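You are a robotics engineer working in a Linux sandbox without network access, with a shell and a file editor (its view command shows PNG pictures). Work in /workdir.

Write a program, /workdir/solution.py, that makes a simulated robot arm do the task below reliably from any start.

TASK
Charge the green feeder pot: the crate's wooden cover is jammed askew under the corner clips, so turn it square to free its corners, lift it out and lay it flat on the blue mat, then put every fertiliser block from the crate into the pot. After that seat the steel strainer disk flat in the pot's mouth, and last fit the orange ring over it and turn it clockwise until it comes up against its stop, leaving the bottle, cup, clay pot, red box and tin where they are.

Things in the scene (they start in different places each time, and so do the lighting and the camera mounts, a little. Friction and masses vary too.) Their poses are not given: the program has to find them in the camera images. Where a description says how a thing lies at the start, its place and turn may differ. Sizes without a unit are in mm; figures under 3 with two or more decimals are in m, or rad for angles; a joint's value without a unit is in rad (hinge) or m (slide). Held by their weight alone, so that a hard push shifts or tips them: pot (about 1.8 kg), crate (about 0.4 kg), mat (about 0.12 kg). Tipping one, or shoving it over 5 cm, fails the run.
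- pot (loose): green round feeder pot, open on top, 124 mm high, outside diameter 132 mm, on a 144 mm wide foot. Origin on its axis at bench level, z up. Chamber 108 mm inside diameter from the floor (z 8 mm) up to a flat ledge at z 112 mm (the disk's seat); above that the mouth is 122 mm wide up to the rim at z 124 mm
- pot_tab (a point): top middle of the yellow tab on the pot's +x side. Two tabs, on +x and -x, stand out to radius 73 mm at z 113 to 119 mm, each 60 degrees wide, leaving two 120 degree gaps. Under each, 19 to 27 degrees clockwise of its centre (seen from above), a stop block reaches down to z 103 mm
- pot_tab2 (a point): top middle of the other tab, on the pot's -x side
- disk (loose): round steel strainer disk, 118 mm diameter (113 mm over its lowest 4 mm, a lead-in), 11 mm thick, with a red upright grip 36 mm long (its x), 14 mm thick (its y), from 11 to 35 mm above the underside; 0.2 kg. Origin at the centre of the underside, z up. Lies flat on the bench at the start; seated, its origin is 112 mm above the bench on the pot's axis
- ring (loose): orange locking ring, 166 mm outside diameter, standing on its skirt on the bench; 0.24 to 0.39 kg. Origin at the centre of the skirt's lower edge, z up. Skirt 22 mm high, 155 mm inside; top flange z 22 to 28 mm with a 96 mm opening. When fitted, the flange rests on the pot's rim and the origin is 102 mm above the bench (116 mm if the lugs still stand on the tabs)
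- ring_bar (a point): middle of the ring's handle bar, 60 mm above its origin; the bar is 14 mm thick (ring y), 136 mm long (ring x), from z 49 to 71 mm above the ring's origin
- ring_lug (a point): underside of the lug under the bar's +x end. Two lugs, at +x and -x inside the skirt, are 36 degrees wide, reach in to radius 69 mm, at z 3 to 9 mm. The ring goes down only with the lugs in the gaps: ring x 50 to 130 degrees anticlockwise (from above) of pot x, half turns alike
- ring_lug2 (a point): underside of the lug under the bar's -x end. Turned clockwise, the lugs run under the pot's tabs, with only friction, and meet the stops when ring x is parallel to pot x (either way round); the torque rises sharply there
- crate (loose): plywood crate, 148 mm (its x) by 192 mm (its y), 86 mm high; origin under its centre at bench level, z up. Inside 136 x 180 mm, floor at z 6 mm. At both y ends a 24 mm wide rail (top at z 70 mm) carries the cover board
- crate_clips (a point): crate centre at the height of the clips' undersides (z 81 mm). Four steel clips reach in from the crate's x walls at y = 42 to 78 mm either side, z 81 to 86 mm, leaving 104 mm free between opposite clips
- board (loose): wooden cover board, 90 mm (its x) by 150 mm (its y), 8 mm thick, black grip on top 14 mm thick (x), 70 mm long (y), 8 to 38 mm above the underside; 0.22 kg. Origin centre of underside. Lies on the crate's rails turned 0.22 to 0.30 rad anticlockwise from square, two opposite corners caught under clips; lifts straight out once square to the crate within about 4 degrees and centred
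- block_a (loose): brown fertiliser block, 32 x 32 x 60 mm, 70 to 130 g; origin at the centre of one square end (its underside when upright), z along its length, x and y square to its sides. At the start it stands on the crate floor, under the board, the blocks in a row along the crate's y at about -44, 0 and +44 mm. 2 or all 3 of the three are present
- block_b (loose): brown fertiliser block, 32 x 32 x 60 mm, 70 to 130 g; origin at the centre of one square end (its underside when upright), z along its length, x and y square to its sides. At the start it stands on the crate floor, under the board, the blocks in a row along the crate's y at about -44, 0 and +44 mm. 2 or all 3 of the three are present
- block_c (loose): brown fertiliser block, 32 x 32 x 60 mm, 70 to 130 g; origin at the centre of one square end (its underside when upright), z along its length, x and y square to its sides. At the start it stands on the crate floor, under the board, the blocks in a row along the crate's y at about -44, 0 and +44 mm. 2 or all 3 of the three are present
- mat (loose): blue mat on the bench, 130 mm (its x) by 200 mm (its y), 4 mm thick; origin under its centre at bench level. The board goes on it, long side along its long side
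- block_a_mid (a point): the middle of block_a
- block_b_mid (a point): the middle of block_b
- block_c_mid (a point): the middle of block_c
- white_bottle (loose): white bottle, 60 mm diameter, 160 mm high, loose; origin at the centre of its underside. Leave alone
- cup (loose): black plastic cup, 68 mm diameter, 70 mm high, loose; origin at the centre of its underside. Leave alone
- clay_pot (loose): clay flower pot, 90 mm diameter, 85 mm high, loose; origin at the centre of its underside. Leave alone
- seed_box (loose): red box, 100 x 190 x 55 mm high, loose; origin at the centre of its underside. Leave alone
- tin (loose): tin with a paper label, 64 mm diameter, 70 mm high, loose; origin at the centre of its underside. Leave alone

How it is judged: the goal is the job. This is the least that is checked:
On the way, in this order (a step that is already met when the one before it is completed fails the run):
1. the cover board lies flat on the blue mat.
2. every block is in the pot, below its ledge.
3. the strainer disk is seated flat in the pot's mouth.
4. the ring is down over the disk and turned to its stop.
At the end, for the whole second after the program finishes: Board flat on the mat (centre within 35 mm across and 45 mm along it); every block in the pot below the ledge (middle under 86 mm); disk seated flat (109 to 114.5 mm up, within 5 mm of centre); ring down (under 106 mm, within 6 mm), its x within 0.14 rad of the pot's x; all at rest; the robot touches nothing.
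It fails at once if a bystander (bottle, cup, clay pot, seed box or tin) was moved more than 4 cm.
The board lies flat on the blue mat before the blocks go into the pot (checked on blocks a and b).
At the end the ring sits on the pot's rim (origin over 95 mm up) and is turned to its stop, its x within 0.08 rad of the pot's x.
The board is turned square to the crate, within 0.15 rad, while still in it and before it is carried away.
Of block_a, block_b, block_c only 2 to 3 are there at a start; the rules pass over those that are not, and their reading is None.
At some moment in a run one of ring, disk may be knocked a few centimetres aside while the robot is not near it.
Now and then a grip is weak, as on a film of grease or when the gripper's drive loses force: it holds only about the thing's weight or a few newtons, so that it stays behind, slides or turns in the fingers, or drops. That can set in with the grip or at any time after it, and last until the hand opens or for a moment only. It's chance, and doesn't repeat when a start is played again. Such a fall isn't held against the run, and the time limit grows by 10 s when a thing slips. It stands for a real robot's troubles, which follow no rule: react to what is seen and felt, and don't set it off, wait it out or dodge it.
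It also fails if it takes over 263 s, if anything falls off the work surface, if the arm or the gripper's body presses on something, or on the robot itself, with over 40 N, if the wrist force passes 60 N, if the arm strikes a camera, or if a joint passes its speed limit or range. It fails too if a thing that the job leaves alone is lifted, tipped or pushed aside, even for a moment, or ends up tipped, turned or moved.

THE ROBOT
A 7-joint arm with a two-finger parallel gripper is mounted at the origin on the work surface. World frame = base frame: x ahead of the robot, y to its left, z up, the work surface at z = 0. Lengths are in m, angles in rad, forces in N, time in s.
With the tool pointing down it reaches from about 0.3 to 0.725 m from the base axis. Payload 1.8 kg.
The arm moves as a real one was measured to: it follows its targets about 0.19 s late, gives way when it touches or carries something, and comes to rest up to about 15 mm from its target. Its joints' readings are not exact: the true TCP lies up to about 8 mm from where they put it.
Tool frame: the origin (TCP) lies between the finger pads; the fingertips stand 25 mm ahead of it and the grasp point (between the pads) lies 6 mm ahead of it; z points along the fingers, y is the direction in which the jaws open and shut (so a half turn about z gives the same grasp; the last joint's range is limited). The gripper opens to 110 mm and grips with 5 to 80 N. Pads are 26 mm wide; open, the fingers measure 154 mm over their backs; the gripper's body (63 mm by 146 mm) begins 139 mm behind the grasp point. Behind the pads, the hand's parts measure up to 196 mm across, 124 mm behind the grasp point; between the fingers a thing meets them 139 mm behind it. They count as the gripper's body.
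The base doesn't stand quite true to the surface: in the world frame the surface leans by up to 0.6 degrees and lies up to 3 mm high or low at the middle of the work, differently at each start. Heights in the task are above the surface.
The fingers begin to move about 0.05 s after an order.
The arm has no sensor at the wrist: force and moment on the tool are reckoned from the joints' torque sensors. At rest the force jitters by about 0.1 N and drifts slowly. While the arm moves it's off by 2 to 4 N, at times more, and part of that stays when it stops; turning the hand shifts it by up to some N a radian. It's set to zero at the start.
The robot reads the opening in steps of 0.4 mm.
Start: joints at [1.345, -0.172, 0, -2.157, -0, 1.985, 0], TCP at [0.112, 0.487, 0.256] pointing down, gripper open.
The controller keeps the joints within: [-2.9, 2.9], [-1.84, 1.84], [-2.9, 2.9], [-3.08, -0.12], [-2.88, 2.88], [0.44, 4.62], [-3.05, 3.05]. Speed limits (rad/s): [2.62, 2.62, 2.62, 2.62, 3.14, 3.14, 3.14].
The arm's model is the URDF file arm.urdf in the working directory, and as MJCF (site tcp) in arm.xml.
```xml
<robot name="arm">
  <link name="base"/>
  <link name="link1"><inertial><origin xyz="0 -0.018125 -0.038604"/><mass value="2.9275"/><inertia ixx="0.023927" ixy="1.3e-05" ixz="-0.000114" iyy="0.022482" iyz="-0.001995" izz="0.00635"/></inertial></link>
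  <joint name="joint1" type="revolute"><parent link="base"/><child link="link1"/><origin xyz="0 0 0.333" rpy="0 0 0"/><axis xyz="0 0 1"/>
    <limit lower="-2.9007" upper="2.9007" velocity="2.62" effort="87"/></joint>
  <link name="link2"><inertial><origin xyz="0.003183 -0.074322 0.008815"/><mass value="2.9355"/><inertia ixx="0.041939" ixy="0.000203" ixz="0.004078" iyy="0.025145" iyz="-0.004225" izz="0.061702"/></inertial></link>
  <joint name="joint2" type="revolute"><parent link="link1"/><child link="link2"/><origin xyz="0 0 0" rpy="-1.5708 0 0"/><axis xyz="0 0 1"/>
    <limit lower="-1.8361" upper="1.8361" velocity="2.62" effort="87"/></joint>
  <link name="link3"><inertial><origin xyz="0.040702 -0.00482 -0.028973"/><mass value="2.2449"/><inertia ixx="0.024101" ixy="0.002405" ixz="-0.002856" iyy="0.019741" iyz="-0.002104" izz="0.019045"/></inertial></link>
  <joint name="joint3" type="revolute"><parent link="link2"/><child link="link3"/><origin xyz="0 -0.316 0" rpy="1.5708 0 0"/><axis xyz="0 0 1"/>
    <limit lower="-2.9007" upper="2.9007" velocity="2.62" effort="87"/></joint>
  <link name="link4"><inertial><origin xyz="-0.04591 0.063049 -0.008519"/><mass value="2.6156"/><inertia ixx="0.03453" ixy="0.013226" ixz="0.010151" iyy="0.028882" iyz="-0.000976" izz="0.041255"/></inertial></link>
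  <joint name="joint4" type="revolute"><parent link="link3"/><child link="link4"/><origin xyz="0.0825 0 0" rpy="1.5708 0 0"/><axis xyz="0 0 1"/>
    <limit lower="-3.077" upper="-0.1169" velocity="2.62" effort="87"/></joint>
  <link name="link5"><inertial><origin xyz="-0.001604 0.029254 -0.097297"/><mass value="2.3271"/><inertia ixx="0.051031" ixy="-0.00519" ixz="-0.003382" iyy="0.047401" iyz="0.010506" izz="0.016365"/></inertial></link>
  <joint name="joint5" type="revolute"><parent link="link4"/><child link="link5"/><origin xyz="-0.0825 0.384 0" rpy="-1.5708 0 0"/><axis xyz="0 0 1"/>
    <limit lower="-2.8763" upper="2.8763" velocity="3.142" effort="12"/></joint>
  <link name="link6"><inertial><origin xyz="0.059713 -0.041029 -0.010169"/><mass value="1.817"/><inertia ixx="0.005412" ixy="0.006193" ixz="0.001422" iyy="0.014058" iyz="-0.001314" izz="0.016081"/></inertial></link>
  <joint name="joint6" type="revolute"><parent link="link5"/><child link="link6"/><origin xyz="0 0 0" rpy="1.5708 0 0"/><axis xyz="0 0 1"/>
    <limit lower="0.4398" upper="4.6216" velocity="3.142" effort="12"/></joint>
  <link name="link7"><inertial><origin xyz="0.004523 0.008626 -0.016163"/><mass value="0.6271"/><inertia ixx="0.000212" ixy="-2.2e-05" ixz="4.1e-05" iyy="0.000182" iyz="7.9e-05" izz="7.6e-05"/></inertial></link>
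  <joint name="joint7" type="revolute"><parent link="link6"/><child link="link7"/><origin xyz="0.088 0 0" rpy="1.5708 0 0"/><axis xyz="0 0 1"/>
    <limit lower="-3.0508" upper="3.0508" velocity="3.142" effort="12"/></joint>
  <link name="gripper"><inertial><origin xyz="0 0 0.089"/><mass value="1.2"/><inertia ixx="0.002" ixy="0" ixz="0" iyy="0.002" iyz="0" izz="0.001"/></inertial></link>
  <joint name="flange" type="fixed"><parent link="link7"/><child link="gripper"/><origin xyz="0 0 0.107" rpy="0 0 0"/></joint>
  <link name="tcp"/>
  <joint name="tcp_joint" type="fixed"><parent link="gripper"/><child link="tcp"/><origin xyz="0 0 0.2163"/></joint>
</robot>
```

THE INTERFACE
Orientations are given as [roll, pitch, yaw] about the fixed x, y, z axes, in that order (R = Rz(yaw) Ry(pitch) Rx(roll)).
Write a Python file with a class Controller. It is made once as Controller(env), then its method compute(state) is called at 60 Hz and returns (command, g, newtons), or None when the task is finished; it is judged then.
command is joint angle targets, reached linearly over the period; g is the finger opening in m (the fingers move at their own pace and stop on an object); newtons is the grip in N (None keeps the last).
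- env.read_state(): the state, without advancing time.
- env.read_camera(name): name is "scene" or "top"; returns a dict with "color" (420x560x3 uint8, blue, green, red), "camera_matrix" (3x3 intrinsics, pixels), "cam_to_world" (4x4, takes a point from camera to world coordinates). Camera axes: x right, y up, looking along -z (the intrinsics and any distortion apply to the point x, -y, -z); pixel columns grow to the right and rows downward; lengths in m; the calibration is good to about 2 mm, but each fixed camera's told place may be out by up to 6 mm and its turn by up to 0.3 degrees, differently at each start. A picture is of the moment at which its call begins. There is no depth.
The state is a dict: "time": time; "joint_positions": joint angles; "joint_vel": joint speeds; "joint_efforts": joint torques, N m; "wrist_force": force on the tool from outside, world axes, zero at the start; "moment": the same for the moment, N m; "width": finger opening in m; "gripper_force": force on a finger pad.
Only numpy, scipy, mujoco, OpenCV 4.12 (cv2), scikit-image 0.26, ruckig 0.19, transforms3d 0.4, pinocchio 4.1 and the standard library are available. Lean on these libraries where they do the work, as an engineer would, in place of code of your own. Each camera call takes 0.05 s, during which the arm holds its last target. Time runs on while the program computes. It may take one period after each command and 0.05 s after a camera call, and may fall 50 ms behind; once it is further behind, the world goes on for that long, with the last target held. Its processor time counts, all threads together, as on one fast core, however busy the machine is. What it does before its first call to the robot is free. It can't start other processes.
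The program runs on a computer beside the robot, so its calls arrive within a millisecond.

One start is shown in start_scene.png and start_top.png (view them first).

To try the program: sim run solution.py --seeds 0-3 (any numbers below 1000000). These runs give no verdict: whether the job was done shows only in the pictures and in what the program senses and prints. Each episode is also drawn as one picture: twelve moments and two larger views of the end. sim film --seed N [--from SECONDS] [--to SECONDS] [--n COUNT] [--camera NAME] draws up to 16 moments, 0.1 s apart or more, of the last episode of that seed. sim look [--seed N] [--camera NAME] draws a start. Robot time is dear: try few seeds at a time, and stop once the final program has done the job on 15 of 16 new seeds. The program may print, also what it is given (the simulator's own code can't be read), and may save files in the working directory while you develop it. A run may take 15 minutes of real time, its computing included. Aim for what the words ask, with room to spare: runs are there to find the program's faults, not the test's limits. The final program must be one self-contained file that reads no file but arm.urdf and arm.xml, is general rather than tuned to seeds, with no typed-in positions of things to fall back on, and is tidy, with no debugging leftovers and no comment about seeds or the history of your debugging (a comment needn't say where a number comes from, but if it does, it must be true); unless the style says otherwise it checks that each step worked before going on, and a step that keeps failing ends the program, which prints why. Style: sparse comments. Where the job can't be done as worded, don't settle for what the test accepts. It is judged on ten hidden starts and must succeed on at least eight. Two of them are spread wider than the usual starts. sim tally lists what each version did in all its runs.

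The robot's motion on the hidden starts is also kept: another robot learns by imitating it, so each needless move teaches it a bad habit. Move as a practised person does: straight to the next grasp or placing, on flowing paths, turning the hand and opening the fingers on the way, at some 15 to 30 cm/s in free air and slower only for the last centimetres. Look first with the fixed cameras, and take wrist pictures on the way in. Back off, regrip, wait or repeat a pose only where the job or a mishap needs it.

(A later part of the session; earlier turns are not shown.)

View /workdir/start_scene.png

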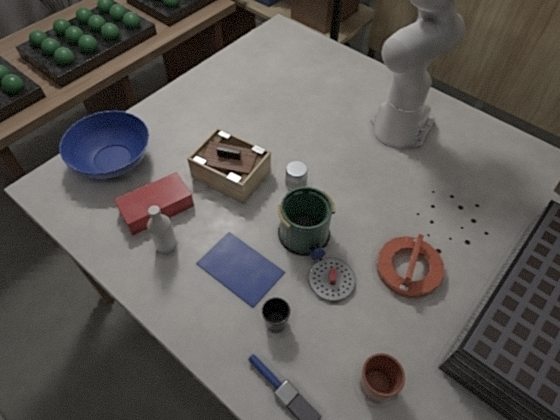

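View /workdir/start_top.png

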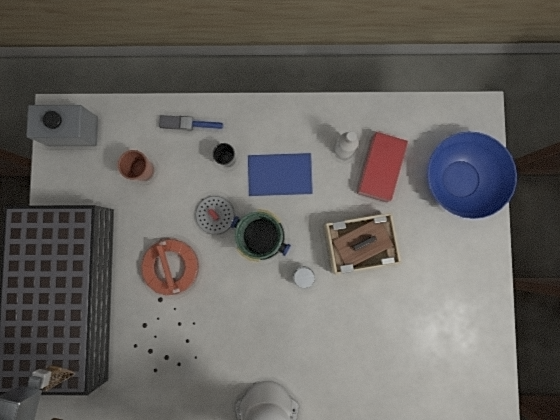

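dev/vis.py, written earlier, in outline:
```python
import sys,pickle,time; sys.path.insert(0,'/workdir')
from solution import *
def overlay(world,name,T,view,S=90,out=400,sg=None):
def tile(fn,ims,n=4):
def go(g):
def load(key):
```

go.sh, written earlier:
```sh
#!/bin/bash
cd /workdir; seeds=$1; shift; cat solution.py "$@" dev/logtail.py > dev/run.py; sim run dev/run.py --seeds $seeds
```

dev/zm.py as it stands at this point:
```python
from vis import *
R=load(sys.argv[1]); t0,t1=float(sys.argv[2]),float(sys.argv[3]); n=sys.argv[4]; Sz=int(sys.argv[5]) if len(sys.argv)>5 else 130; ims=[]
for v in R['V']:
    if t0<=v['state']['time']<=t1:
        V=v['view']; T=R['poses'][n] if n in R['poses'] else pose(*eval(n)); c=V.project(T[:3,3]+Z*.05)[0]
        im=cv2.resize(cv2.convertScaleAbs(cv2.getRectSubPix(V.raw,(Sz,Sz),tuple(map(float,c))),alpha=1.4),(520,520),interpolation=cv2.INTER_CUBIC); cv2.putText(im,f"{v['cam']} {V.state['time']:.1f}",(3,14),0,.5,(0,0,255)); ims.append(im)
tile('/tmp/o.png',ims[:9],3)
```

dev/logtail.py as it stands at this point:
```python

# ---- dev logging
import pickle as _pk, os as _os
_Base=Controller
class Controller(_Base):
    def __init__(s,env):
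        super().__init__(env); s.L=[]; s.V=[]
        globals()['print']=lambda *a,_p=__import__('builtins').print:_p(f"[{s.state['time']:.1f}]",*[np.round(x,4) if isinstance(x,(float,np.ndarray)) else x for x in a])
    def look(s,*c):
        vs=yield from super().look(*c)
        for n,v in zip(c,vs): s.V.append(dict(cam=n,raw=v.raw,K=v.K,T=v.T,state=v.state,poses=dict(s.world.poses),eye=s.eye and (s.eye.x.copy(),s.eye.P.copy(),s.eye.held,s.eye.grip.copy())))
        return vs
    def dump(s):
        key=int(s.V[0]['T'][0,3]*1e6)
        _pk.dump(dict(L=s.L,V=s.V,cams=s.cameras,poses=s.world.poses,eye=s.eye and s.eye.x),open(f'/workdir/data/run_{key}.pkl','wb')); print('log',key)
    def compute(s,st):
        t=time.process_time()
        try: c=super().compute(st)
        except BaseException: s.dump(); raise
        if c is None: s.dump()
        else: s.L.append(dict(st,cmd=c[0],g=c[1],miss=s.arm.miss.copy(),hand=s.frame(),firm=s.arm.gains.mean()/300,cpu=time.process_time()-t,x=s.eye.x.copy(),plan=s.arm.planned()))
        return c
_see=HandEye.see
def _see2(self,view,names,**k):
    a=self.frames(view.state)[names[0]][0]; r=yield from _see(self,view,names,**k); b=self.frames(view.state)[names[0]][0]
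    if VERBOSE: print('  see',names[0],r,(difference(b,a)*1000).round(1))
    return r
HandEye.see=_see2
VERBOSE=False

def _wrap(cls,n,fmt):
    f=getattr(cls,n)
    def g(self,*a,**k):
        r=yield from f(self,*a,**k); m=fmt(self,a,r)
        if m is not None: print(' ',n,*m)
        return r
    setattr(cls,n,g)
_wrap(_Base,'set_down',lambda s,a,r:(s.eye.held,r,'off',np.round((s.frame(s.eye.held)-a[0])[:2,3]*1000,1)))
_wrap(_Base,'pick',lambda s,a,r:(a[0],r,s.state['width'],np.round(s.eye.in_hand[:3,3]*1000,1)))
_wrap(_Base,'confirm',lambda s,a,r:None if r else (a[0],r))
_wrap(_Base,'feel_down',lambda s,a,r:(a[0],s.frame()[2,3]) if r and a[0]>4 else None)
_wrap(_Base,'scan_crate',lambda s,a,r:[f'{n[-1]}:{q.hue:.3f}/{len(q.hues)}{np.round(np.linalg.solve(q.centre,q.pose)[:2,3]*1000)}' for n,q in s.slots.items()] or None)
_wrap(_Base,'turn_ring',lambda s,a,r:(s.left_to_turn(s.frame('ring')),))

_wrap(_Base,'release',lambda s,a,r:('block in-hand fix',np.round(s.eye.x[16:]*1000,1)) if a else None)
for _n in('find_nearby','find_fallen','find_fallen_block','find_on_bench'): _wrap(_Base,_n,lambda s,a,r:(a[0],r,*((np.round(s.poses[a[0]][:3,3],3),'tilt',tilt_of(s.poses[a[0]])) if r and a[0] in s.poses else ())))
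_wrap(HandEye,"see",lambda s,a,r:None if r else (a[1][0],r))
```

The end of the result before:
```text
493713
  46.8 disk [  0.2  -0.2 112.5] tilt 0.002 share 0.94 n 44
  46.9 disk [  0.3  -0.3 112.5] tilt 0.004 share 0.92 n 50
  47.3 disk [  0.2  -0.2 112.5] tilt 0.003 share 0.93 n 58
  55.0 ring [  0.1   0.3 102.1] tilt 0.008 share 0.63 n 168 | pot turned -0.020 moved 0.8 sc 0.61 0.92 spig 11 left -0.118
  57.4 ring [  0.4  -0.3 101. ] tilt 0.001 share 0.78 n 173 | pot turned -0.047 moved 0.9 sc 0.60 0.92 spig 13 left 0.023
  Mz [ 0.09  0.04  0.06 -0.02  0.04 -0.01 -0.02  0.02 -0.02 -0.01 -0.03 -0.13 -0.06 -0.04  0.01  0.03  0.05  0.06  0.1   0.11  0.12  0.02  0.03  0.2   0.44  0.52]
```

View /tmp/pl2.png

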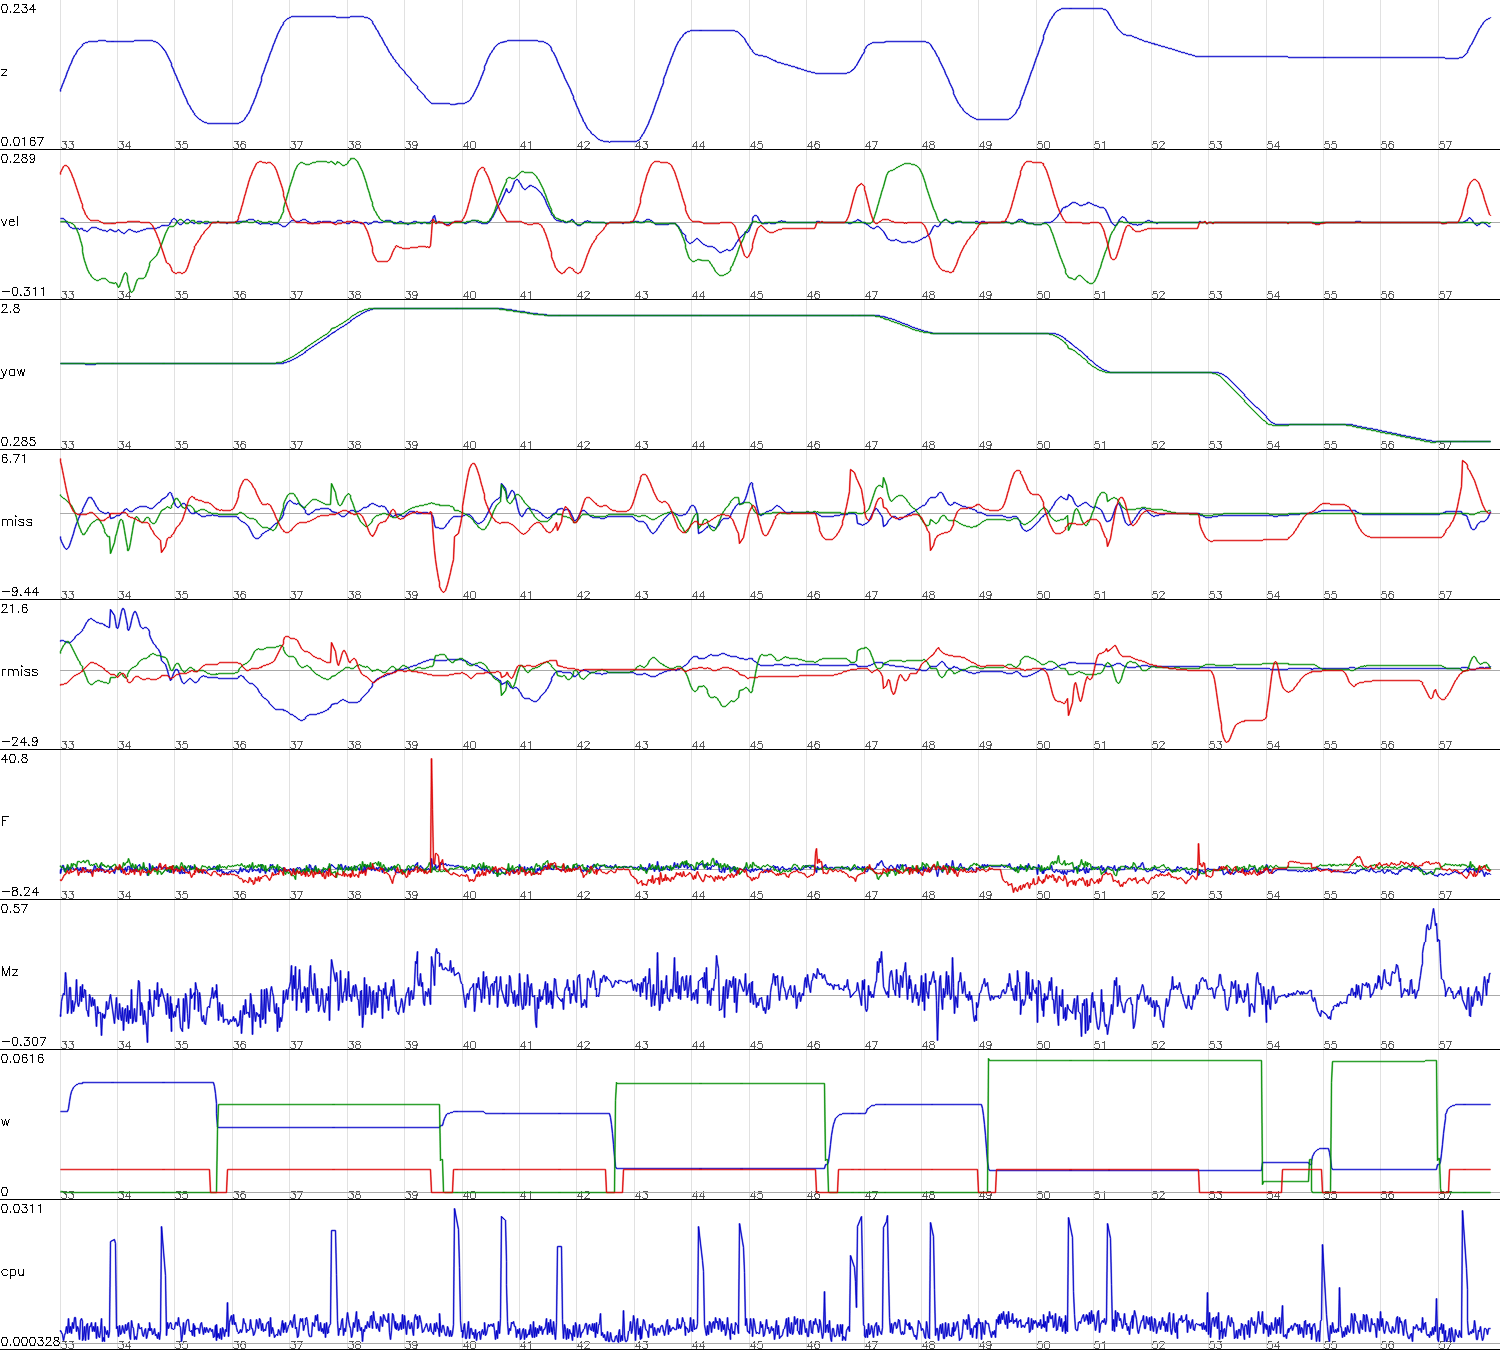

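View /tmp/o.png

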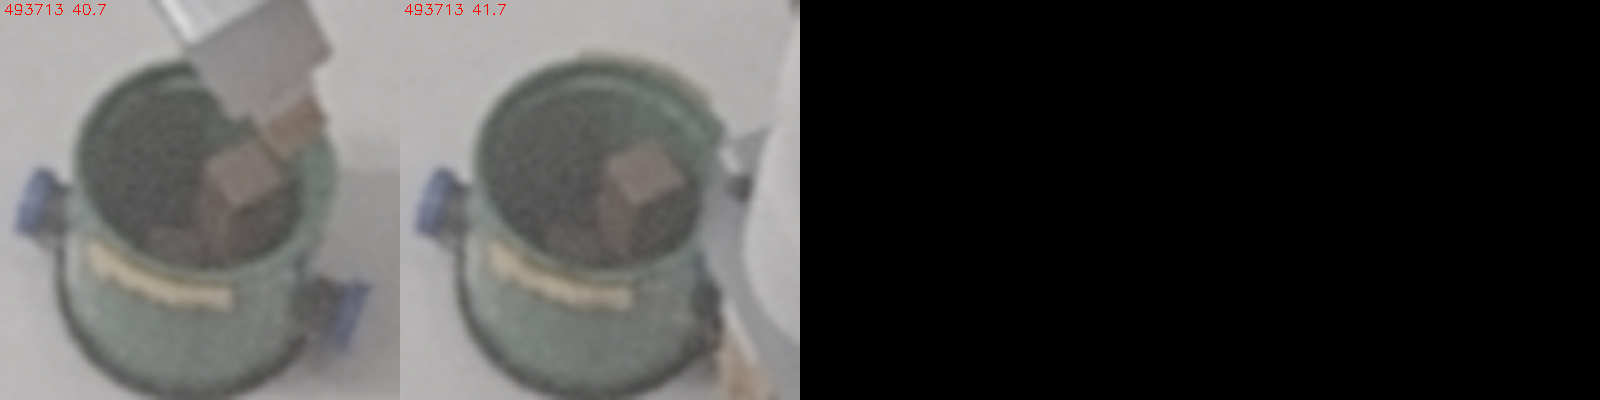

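```bash
cd /workdir && md5sum solution.py && time sim run solution.py --seeds 100-103
```

```text
957be439288cd24c171a2ff1f799b8e7  solution.py
seed 100: ran (51.86 s, 0.31 s of it while the program computed)
  peaks (forces smoothed over 0.04 s; joint_speed as a share of its limit): {'wrist_N': 7.12, 'joint_speed': 0.64}
  printed:
    The disk has been moved
    The disk caught 6 mm above its seat
    Done: cover on the mat, 3 blocks in the pot, disk seated, ring at its stop
seed 101: ran (53.95 s, 0.8 s of it while the program computed)
  peaks (forces smoothed over 0.04 s; joint_speed as a share of its limit): {'wrist_N': 6.46, 'joint_speed': 0.5}
  printed:
    The ring has been moved
    Done: cover on the mat, 3 blocks in the pot, disk seated, ring at its stop
seed 102: ran (53.68 s, 0.53 s of it while the program computed)
  peaks (forces smoothed over 0.04 s; joint_speed as a share of its limit): {'wrist_N': 6.28, 'joint_speed': 0.62}
  printed:
    The disk has been moved
    Done: cover on the mat, 3 blocks in the pot, disk seated, ring at its stop
seed 103: ran (42.22 s, 0.55 s of it while the program computed)
  peaks (forces smoothed over 0.04 s; joint_speed as a share of its limit): {'wrist_N': 6.34, 'joint_speed': 0.5}
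  printed:
    The disk has been moved
    Done: cover on the mat, 2 blocks in the pot, disk seated, ring at its stop
seed 100 drawn, picture: /workdir/pics/film_50_100.png
seed 101 drawn, picture: /workdir/pics/film_50_101.png
seed 102 drawn, picture: /workdir/pics/film_50_102.png
seed 103 drawn, picture: /workdir/pics/film_50_103.png
4 run

real	3m29.688s
user	0m0.060s
sys	0m0.020s
```

View /workdir/pics/film_50_100.png

```bash
cd /workdir && sim film --seed 100 --from 35 --to 42.5 --n 16 --camera scene; sim film --help 2>&1 | head -20
```

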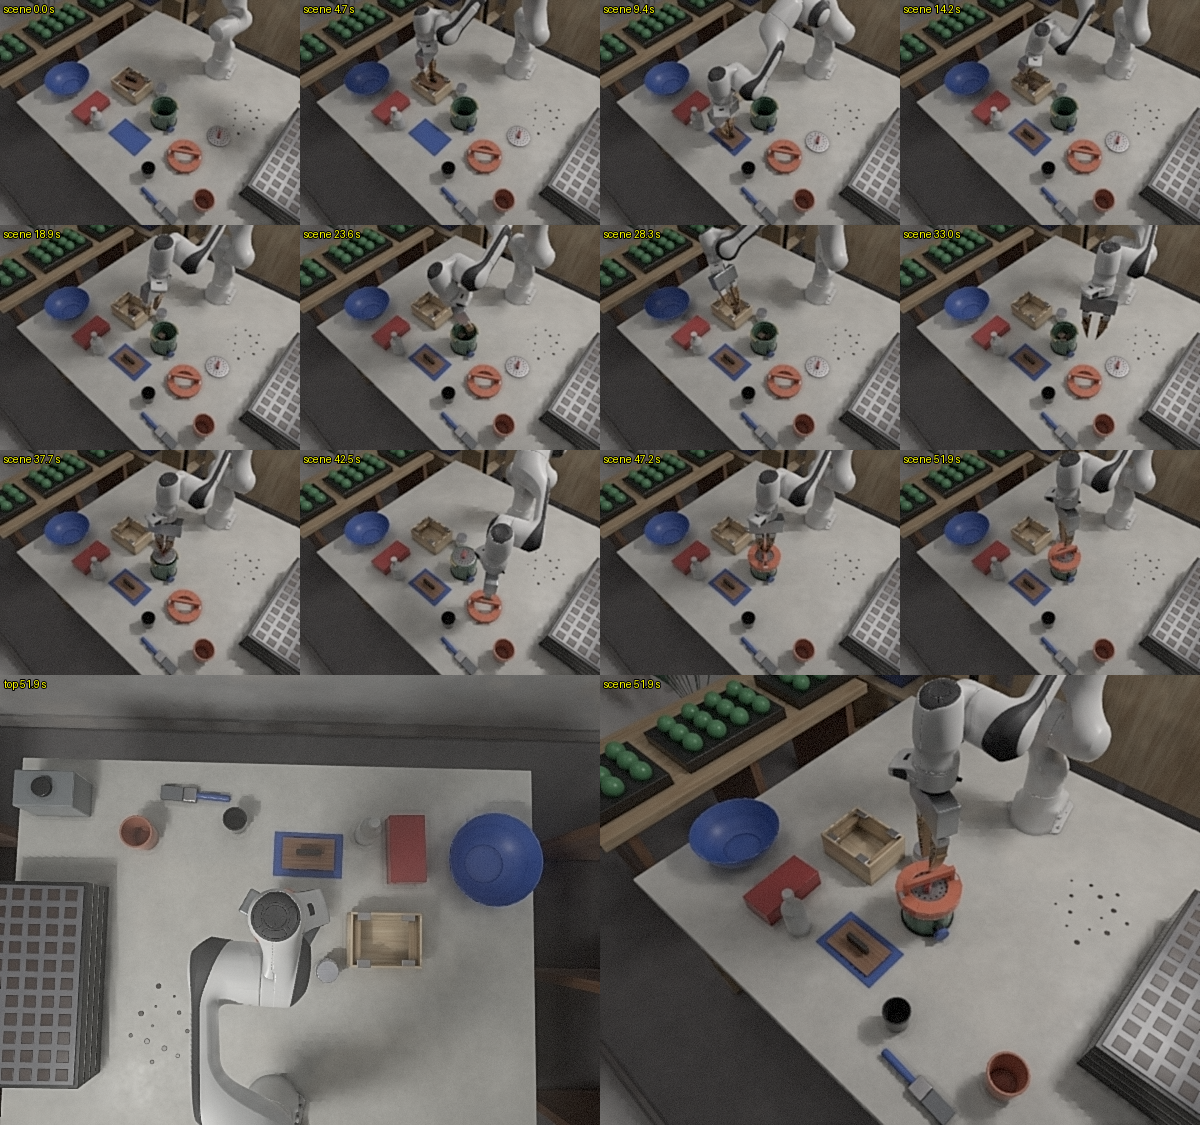

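```text
picture: /workdir/pics/part_5_100.png
usage: sim film [-h] [--seed SEED] [--from START] [--to STOP] [--n N]
                [--camera CAMERA]

options:
  -h, --help       show this help message and exit
  --seed SEED
  --from START
  --to STOP
  --n N
  --camera CAMERA
```

```bash
cd /workdir && cat > dev/ends.py <<'E'
import cv2,glob,sys,numpy as np
ims=[]
for s in sys.argv[1:]:
    f=sorted(glob.glob(f'pics/film_*_{s}.png'))[-1]; im=cv2.imread(f)
    top=im[760:1060,150:510]; sc=im[760:1060,720:1080]
    x=cv2.resize(np.hstack([top,sc]),None,fx=1.35,fy=1.35,interpolation=cv2.INTER_CUBIC); cv2.putText(x,s,(4,18),0,.7,(0,0,255),2); ims.append(cv2.convertScaleAbs(x,alpha=1.25))
ims+=[ims[0]*0]*(len(ims)%2); cv2.imwrite('/tmp/o.png',np.vstack([np.hstack(ims[i:i+2]) for i in range(0,len(ims),2)]))
E
time sim run solution.py --seeds 104-107; python dev/ends.py 100 101 102 103 104 105 106 107
```

View /tmp/o.png

```text
seed 104: ran (54.58 s, 0.42 s of it while the program computed)
  peaks (forces smoothed over 0.04 s; joint_speed as a share of its limit): {'wrist_N': 6.84, 'joint_speed': 0.41}
  printed:
    The ring has been moved
    Done: cover on the mat, 3 blocks in the pot, disk seated, ring at its stop
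seed 105: ran (49.71 s, 0.26 s of it while the program computed)
  peaks (forces smoothed over 0.04 s; joint_speed as a share of its limit): {'wrist_N': 6.32, 'joint_speed': 0.52}
  printed:
    The ring has been moved
    Done: cover on the mat, 3 blocks in the pot, disk seated, ring at its stop
seed 106: ran (43.19 s, 0.47 s of it while the program computed)
  peaks (forces smoothed over 0.04 s; joint_speed as a share of its limit): {'wrist_N': 6.47, 'joint_speed': 0.62}
  printed:
    Trying again: the grip on the disk has gone weak
    Done: cover on the mat, 2 blocks in the pot, disk seated, ring at its stop
seed 107: ran (47.53 s, 0.34 s of it while the program computed)
  peaks (forces smoothed over 0.04 s; joint_speed as a share of its limit): {'wrist_N': 4.69, 'joint_speed': 0.5}
  printed:
    Trying again: the grip on the board has gone weak
    Trying again: the grip on the disk has gone weak
    Done: cover on the mat, 2 blocks in the pot, disk seated, ring at its stop
seed 104 drawn, picture: /workdir/pics/film_54_104.png
seed 105 drawn, picture: /workdir/pics/film_54_105.png
seed 106 drawn, picture: /workdir/pics/film_54_106.png
seed 107 drawn, picture: /workdir/pics/film_54_107.png
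4 run

real	3m7.463s
user	0m0.052s
sys	0m0.027s
```

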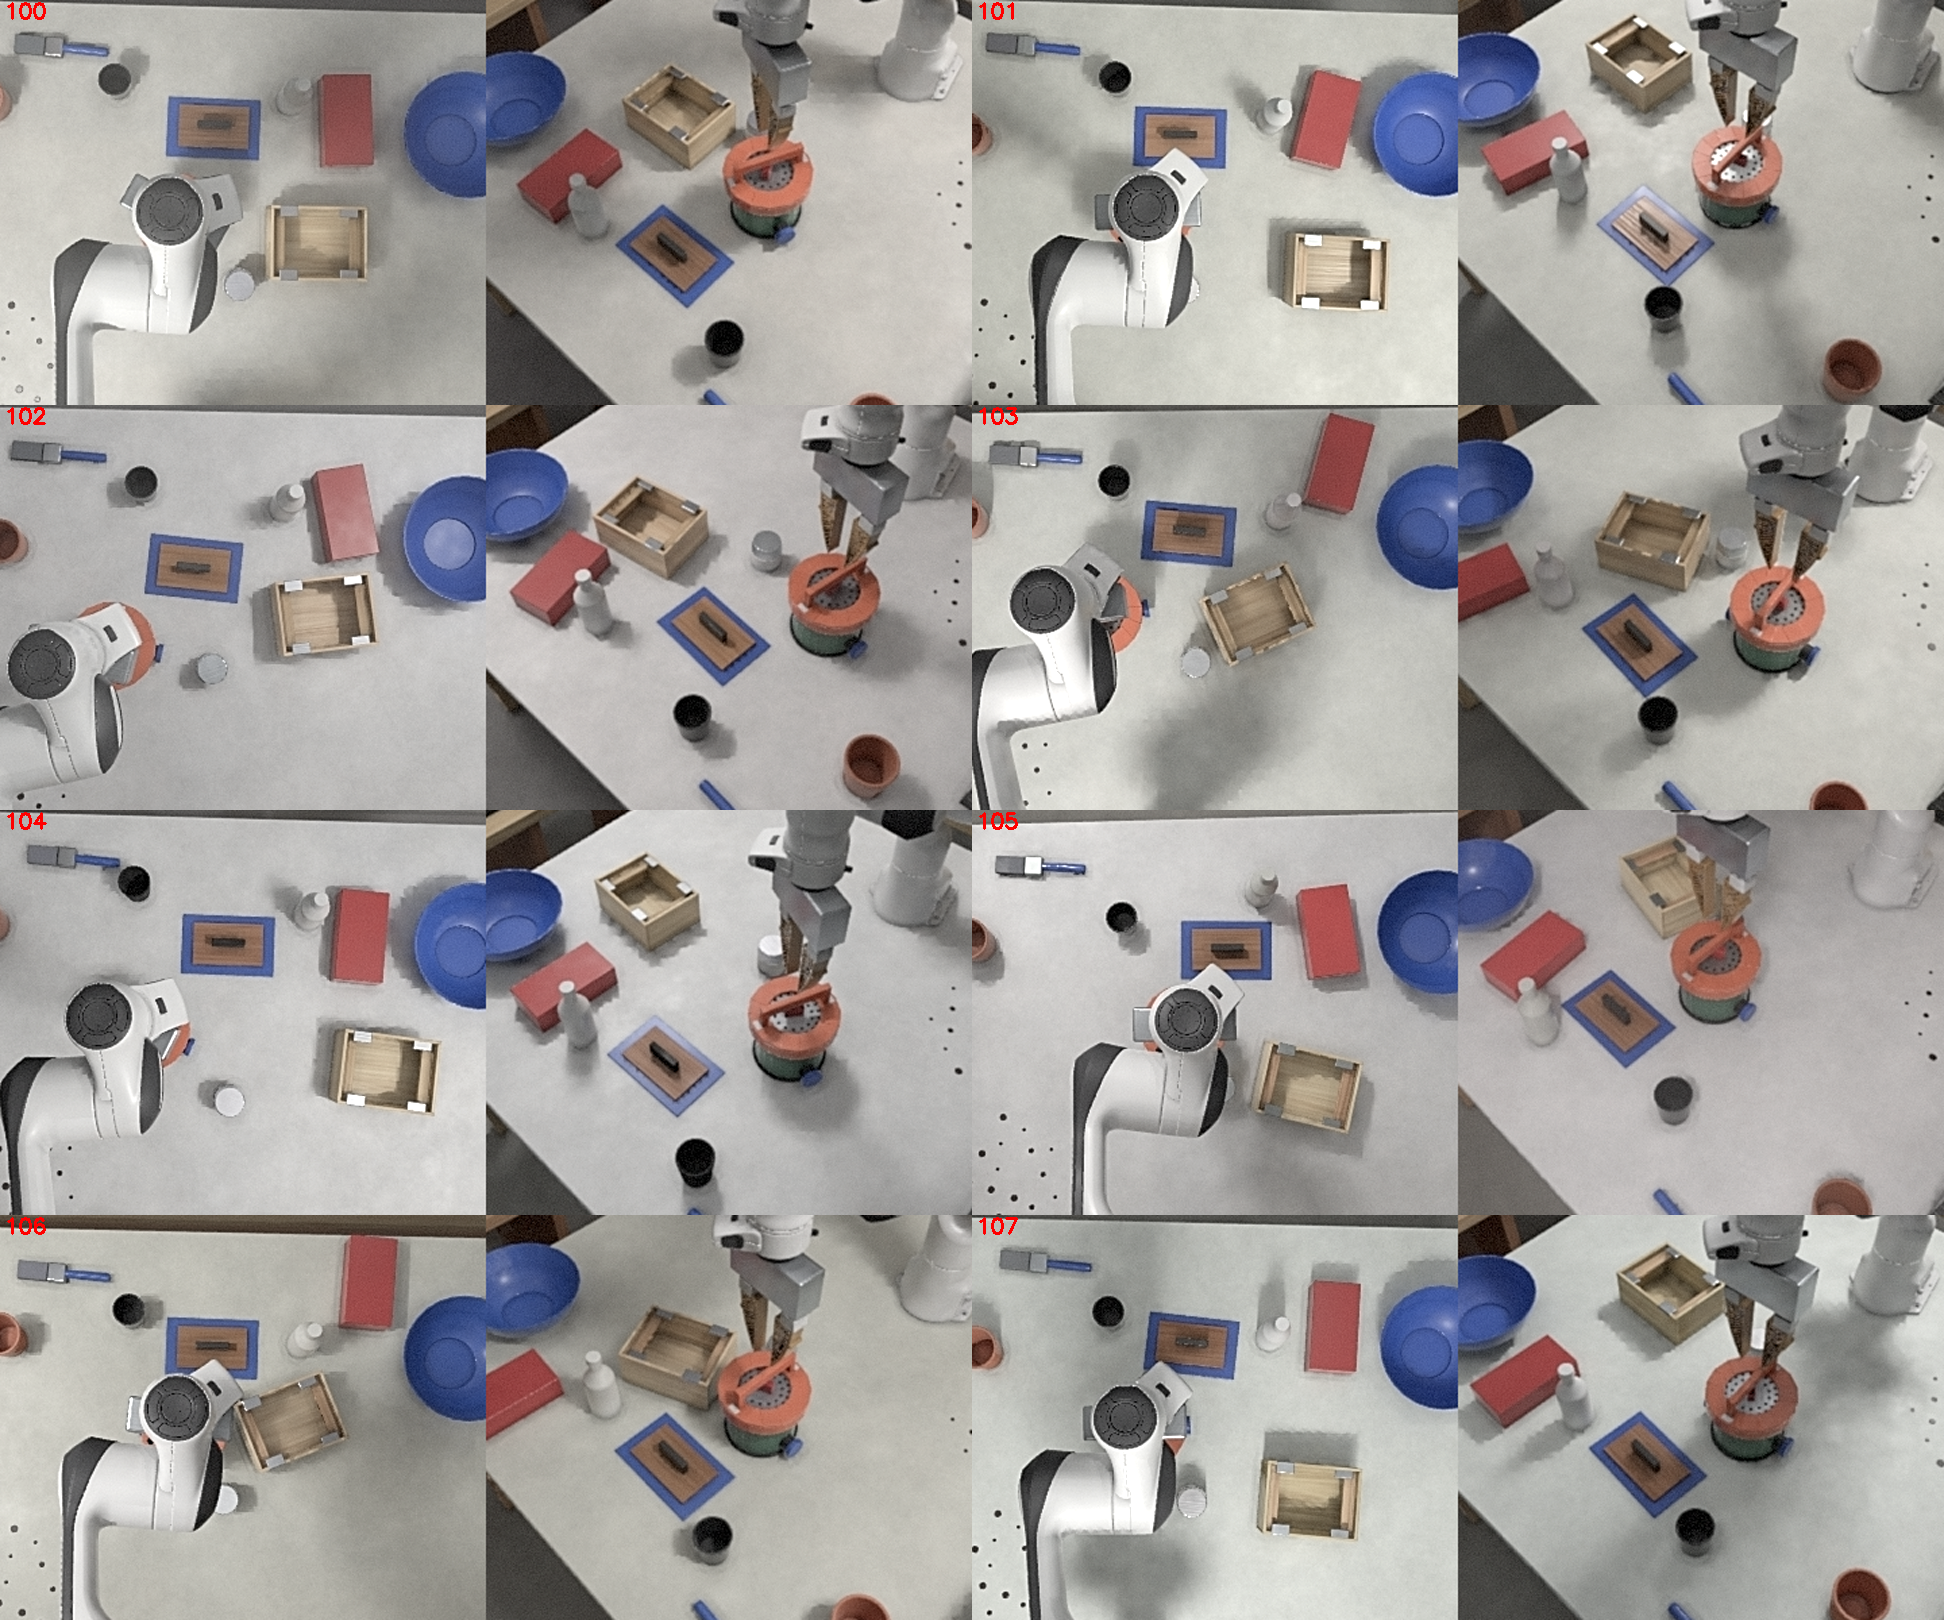

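```bash
cd /workdir && time sim run solution.py --seeds 108-111
```

```text
seed 108: ran (55.9 s, 0.48 s of it while the program computed)
  peaks (forces smoothed over 0.04 s; joint_speed as a share of its limit): {'wrist_N': 5.61, 'joint_speed': 0.62}
  printed:
    Trying again: the grip on the disk has gone weak
    Trying again: the grip on the ring has gone weak
    Done: cover on the mat, 3 blocks in the pot, disk seated, ring at its stop
seed 109: ran (43.44 s, 0.41 s of it while the program computed)
  peaks (forces smoothed over 0.04 s; joint_speed as a share of its limit): {'wrist_N': 5.83, 'joint_speed': 0.45}
  printed:
    Done: cover on the mat, 2 blocks in the pot, disk seated, ring at its stop
seed 110: ran (52.28 s, 0.47 s of it while the program computed)
  peaks (forces smoothed over 0.04 s; joint_speed as a share of its limit): {'wrist_N': 7.68, 'joint_speed': 0.62}
  printed:
    Done: cover on the mat, 3 blocks in the pot, disk seated, ring at its stop
seed 111: ran (58.13 s, 0.32 s of it while the program computed)
  peaks (forces smoothed over 0.04 s; joint_speed as a share of its limit): {'wrist_N': 18.92, 'joint_speed': 0.62}
  printed:
    Trying again: something is in the way of the hand
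    The ring has been moved
    Done: cover on the mat, 3 blocks in the pot, disk seated, ring at its stop
seed 108 drawn, picture: /workdir/pics/film_58_108.png
seed 109 drawn, picture: /workdir/pics/film_58_109.png
seed 110 drawn, picture: /workdir/pics/film_58_110.png
seed 111 drawn, picture: /workdir/pics/film_58_111.png
4 run

real	3m4.691s
user	0m0.049s
sys	0m0.027s
```

View /workdir/pics/film_58_111.png

```bash
cd /workdir && sim tally | tail -3
```

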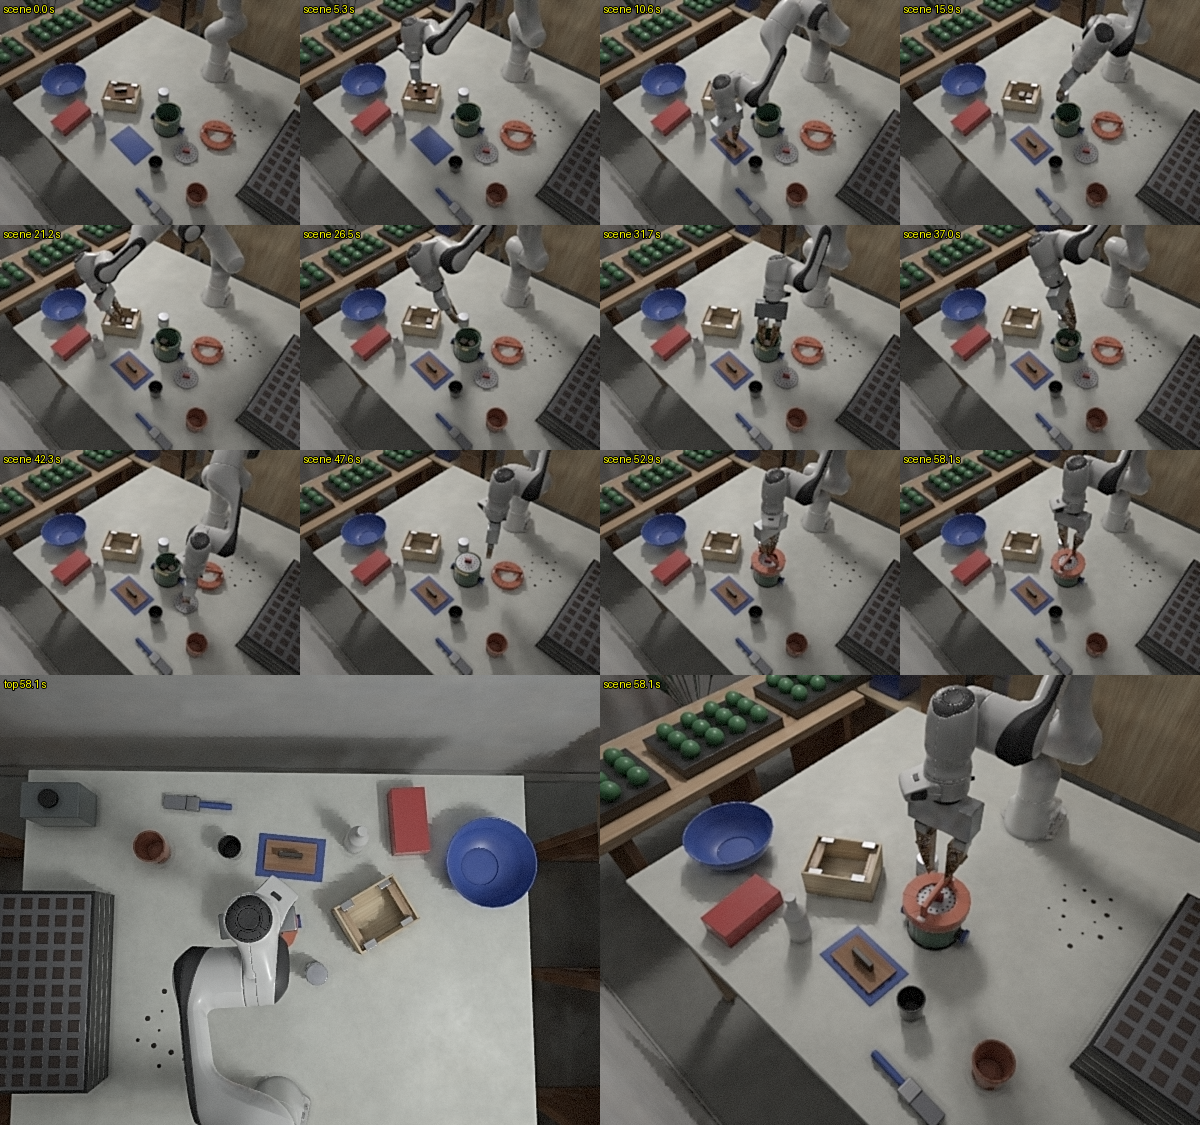

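```text
version 13, dev/run.py: 2 runs, on seeds 12-13; peak wrist force 11 N, highest fall 195 mm, largest shift of a thing to be left alone 8 mm
version 14, dev/run.py: 1 runs, on seeds 14; peak wrist force 17 N, highest fall 108 mm, largest shift of a thing to be left alone 0 mm
version 15, solution.py as it stands: 12 runs, on seeds 100-111; peak wrist force 19 N, highest fall 8 mm, largest shift of a thing to be left alone 1 mm
```

```bash
cd /workdir && for t in 19.5 26.5 29.5 31.2 31.7 32.6 34 35.3 36.5 38.3 39 40.5; do sim film --seed 111 --from $t --to $t --n 1 --camera scene; done | sed 's/picture: //' > /tmp/l.txt; for t in 20.5 28.5 41.5; do sim film --seed 111 --from $t --to $t --n 1 --camera top; done | sed 's/picture: //' > /tmp/l2.txt; python - <<'E'
import cv2,numpy as np
ims=[]
for fn,(cx,cy) in(('/tmp/l.txt',(.555,.49)),('/tmp/l2.txt',(.455,.55))):
  for f in open(fn).read().split():
    im=cv2.imread(f); h,w=im.shape[:2]
    if not ims: print(im.shape)
    if w>1.5*h: im=im[:,:int(h*4/3)]; h,w=im.shape[:2]
    S=int(w*.2); x=cv2.resize(cv2.getRectSubPix(im,(S,S),(cx*w,cy*h)),(380,380),interpolation=cv2.INTER_CUBIC); ims.append(np.uint8(255*(x/255)**.65))
cv2.imwrite('/tmp/o.png',np.vstack([np.hstack(ims[i:i+5]) for i in range(0,15,5)]))
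E
```

View /tmp/o.png

```text
(450, 1200, 3)
```

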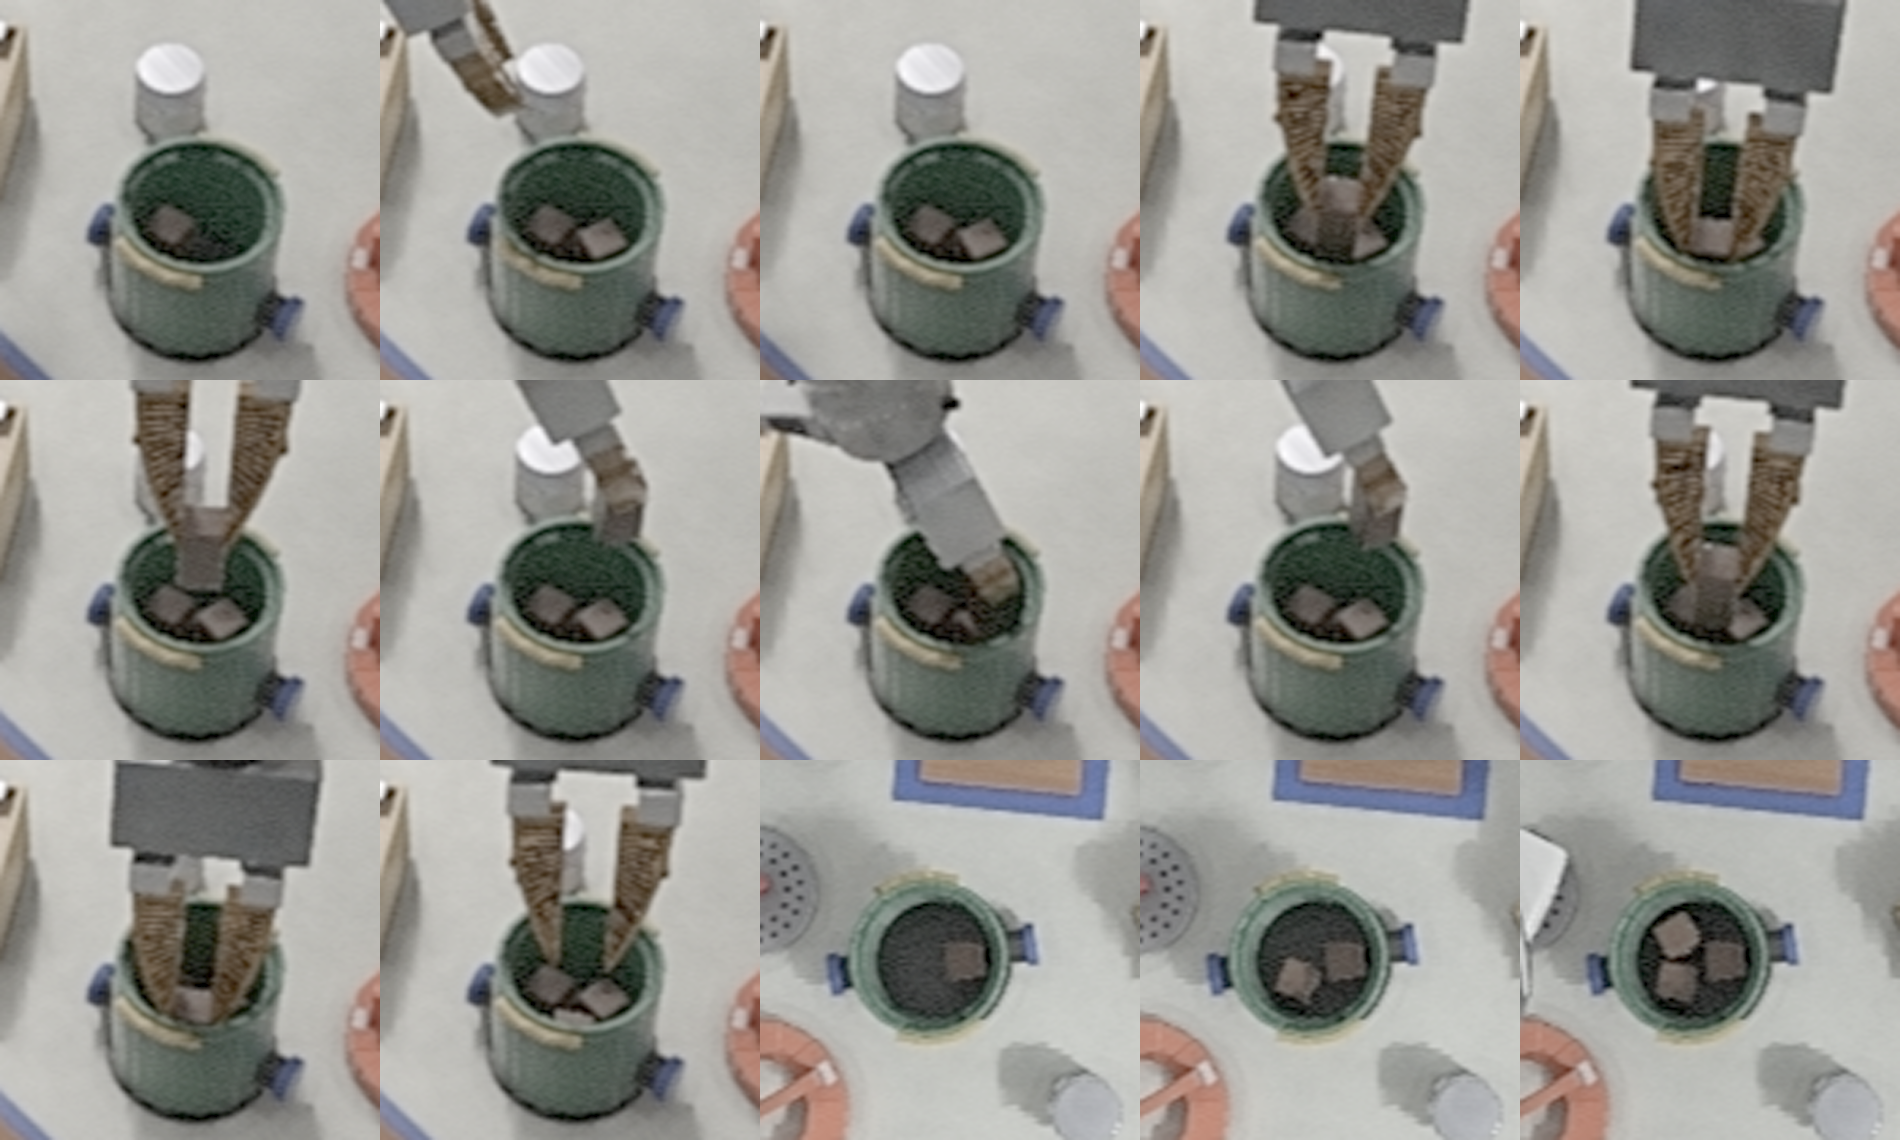

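```bash
cd /workdir && cat > dev/tri.py <<'E'
from vis import *
w=World(); w.put('pot',pose())
grip=np.linalg.inv(pose(z=.02,pitch=-LEAN)@pose(z=-.01))
for h in(52,56):
  for r in(28,29,30,31,32):
    for n in('block0','block1'): w.forget(n)
    T=pose(r*MM,0,h*MM); H=T@np.linalg.inv(grip)
    hand=[min(w.clearance(hand_parts(pose(z=u)@H,o),'x',.02) for u in np.arange(0,.09,.01)) for o in(.030,.037)]
    blk=w.clearance({'block2':T},'x',.02)
    w.forget('pot'); w.put('block0',pose(yaw=2.094)@pose(r*MM,0,.038)); w.put('block1',pose(yaw=-2.094)@pose(r*MM,0,.038))
    print(h,r,'hand-pot',np.array(hand)*1000,'block-wall',round(54-np.hypot(r+16,16),1),'block-block',round(w.clearance({'block2':T},'x',.02)*1000,1),'hand-block',round(w.clearance(hand_parts(H,.037),'x',.02)*1000,1)); w.put('pot',pose())
E
python dev/tri.py; sed -i 's/^VERBOSE=False/VERBOSE=True/' dev/logtail.py; dev/go.sh 100 | grep -v scan_crate; sed -i 's/^VERBOSE=True/VERBOSE=False/' dev/logtail.py
```

```text
52 28 hand-pot [0. 0.] block-wall 7.2 block-block 4.8 hand-block 8.2
52 29 hand-pot [0. 0.] block-wall 6.2 block-block 6.5 hand-block 9.6
52 30 hand-pot [0. 0.] block-wall 5.3 block-block 8.2 hand-block 10.9
52 31 hand-pot [0. 0.] block-wall 4.4 block-block 10.0 hand-block 12.3
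52 32 hand-pot [0. 0.] block-wall 3.4 block-block 11.7 hand-block 13.7
56 28 hand-pot [0. 0.] block-wall 7.2 block-block 4.8 hand-block 9.7
56 29 hand-pot [0. 0.] block-wall 6.2 block-block 6.5 hand-block 0.0
56 30 hand-pot [0. 0.] block-wall 5.3 block-block 8.2 hand-block 0.0
56 31 hand-pot [0. 0.] block-wall 4.4 block-block 10.0 hand-block 13.8
56 32 hand-pot [0. 0.] block-wall 3.4 block-block 11.7 hand-block 15.2
seed 100: ran (53.27 s, 0.4 s of it while the program computed)
  peaks (forces smoothed over 0.04 s; joint_speed as a share of its limit): {'wrist_N': 5.88, 'joint_speed': 0.64}
  printed:
    [1.6]   see finger0 True [-5.6  1.7 -0.2 -2.3  0.4  5.3]
    [2.4]   see finger0 True [-0.2  0.  -0.5 -0.2  0.8  0.4]
    [3.2]   see finger0 True [ 0.8  0.2 -0.6  0.6  0.2  1.9]
    [3.9]   see finger0 True [ 0.8 -0.1  0.1 -0.2 -0.   1.6]
    [5.0]   pick board True 0.0116 [  0.5   0.  -15.2]
    [6.2]   see finger0 True [ 0.9 -0.2  0.7 -0.2 -0.3 -0.3]
    [6.2]   see board True [-0.7 -0.6  0.1  0.4  0.7 -0.3]
    [8.0]   see finger0 True [ 0.4 -0.   0.2  0.7 -0.1 -0.5]
    [8.0]   see board True [-0.3 -0.6  0.3 -0.2 -0.4 -0.4]
    [9.3]   see finger0 False [-0.2  0.2 -0.   0.   0.   0. ]
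    [9.3]   see finger0 False
    [9.3]   see board True [ 0.4 -0.2  0.1 -0.6  0.4 -0. ]
    [10.1]   set_down board 0.0002 off [ 0.7 -0.1]
    [11.1]   see finger0 True [ 0.4 -1.   0.2 -0.6  0.2 -0.3]
    [12.0]   see finger0 False [-0.2  0.2 -0.   0.   0.   0. ]
    [12.0]   see finger0 False
    [12.8]   see finger0 True [ 0.3 -0.5  0.7 -0.6  0.3  0.1]
    [13.9]   pick block0 True 0.0299 [ 6.2 -0.  -7.9]
    [13.9] Trying again: the grip on the block has gone weak
    [14.8]   release block in-hand fix [-0.2 -0.   0.  -0.   0.  -0. ]
    [15.1]   pick block0 True 0.0295 [ 6.2 -0.  -7.9]
    [16.7]   see finger0 False [-0.1  0.2 -0.1  0.   0.   0. ]
    [16.7]   see finger0 False
    [16.7]   see block0 True [-0.6 -1.4  0.4 -0.1  0.2  0.3]
    [19.0]   release block in-hand fix [-1.2  0.1 -0.   0.2  0.3  0.5]
    [20.3]   see finger0 True [-0.1  0.5 -0.4 -0.2  0.1  0.4]
    [21.1]   see finger0 True [ 0.9 -0.6  0.3  0.2 -1.1 -0. ]
    [22.2]   pick block1 True 0.0292 [-7.3  0.  -7.9]
    [23.8]   see finger0 True [-0.  -0.1  0.4  0.3  0.4 -0.1]
    [23.8]   see block1 True [ 1.6 -4.2  0.2 -0.1  0.4  0.1]
    [26.1]   release block in-hand fix [-4.2  0.   1.7  0.3  0.4 -0.1]
    [27.2]   see finger0 True [ 0.2  0.2 -0.4 -0.1 -0.4  0.1]
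    [28.0]   see finger0 True [ 0.4 -0.5  0.1 -0.  -0.7 -0.1]
    [29.1]   pick block2 True 0.0292 [-7.3  0.  -8.1]
    [30.6]   see finger0 True [ 0.1 -0.5  0.3  0.2 -0.1 -0. ]
    [30.6]   see block2 True [ 0.8  1.4 -0.2 -0.1 -0.1  0. ]
    [32.9]   release block in-hand fix [ 1.4 -0.  -0.9 -0.1  0.2  0. ]
    [33.0]   confirm disk False
    [33.3]   find_on_bench disk True [0.43  0.267 0.   ] tilt 0.0
    [33.3] The disk has been moved
    [34.1]   see finger0 False [-0.3  0.4 -0.1  0.   0.   0. ]
    [34.1]   see finger0 False
    [35.1]   see finger0 True [-0.4 -1.1 -0.2 -0.2  0.5 -0.3]
    [36.2]   pick disk True 0.0108 [ -0.6  -0.  -15.8]
    [37.8]   see finger0 True [-0.1  0.6 -0.3 -0.3  0.1  0.2]
    [37.9]   see disk True [ 0.1  0.5 -0.1  0.5  0.3  1.8]
    [38.5]   see finger0 True [-0.2 -0.1  0.2  0.1  0.   0.1]
    [38.5]   see disk True [-0.2 -0.2  0.2 -0.1 -0.   0.3]
    [39.7]   set_down disk 0.0062 off [ 0.3 -0.3]
    [39.8]   see finger0 True [ 0.1 -0.2 -0.   0.1  0.   0.1]
    [39.8]   see disk True [ 0.3 -0.3  0.2 -0.6 -0.3 -1.7]
    [39.8] The disk caught 6 mm above its seat
    [40.4]   see finger0 True [ 0.1 -0.  -0.   0.   0.   0.2]
    [40.4]   see disk True [ 0.2 -0.1  0.1 -0.   0.1  0.2]
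    [41.4]   set_down disk 0.0007 off [0.9 0. ]
    [42.7]   see finger0 True [ 0.3 -0.1  0.1 -0.  -0.   0.1]
    [43.5]   see finger0 True [ 0.1 -0.   0.   0.1  0.  -0.1]
    [44.6]   pick ring True 0.0101 [  0.5  -0.  -52.3]
    [46.4]   see finger0 True [ 0.1  0.7 -0.5 -0.   0.3 -0.1]
    [46.4]   see ring True [ 0.2  0.3 -0.2  0.  -0.1 -0.5]
    [47.0]   see finger0 True [ 0.1 -0.4  0.4  0.1 -0.  -0.1]
    [47.1]   see ring True [-0.  -0.4 -0.2 -0.2 -1.3  0.7]
    [48.7]   set_down ring 0.0003 off [ 0.5 -0.2]
    [50.9]   turn_ring -0.0478
    [51.9] Done: cover on the mat, 3 blocks in the pot, disk seated, ring at its stop
    [51.9] log 492860
seed 100 drawn, picture: /workdir/pics/film_59_100.png
1 run
```

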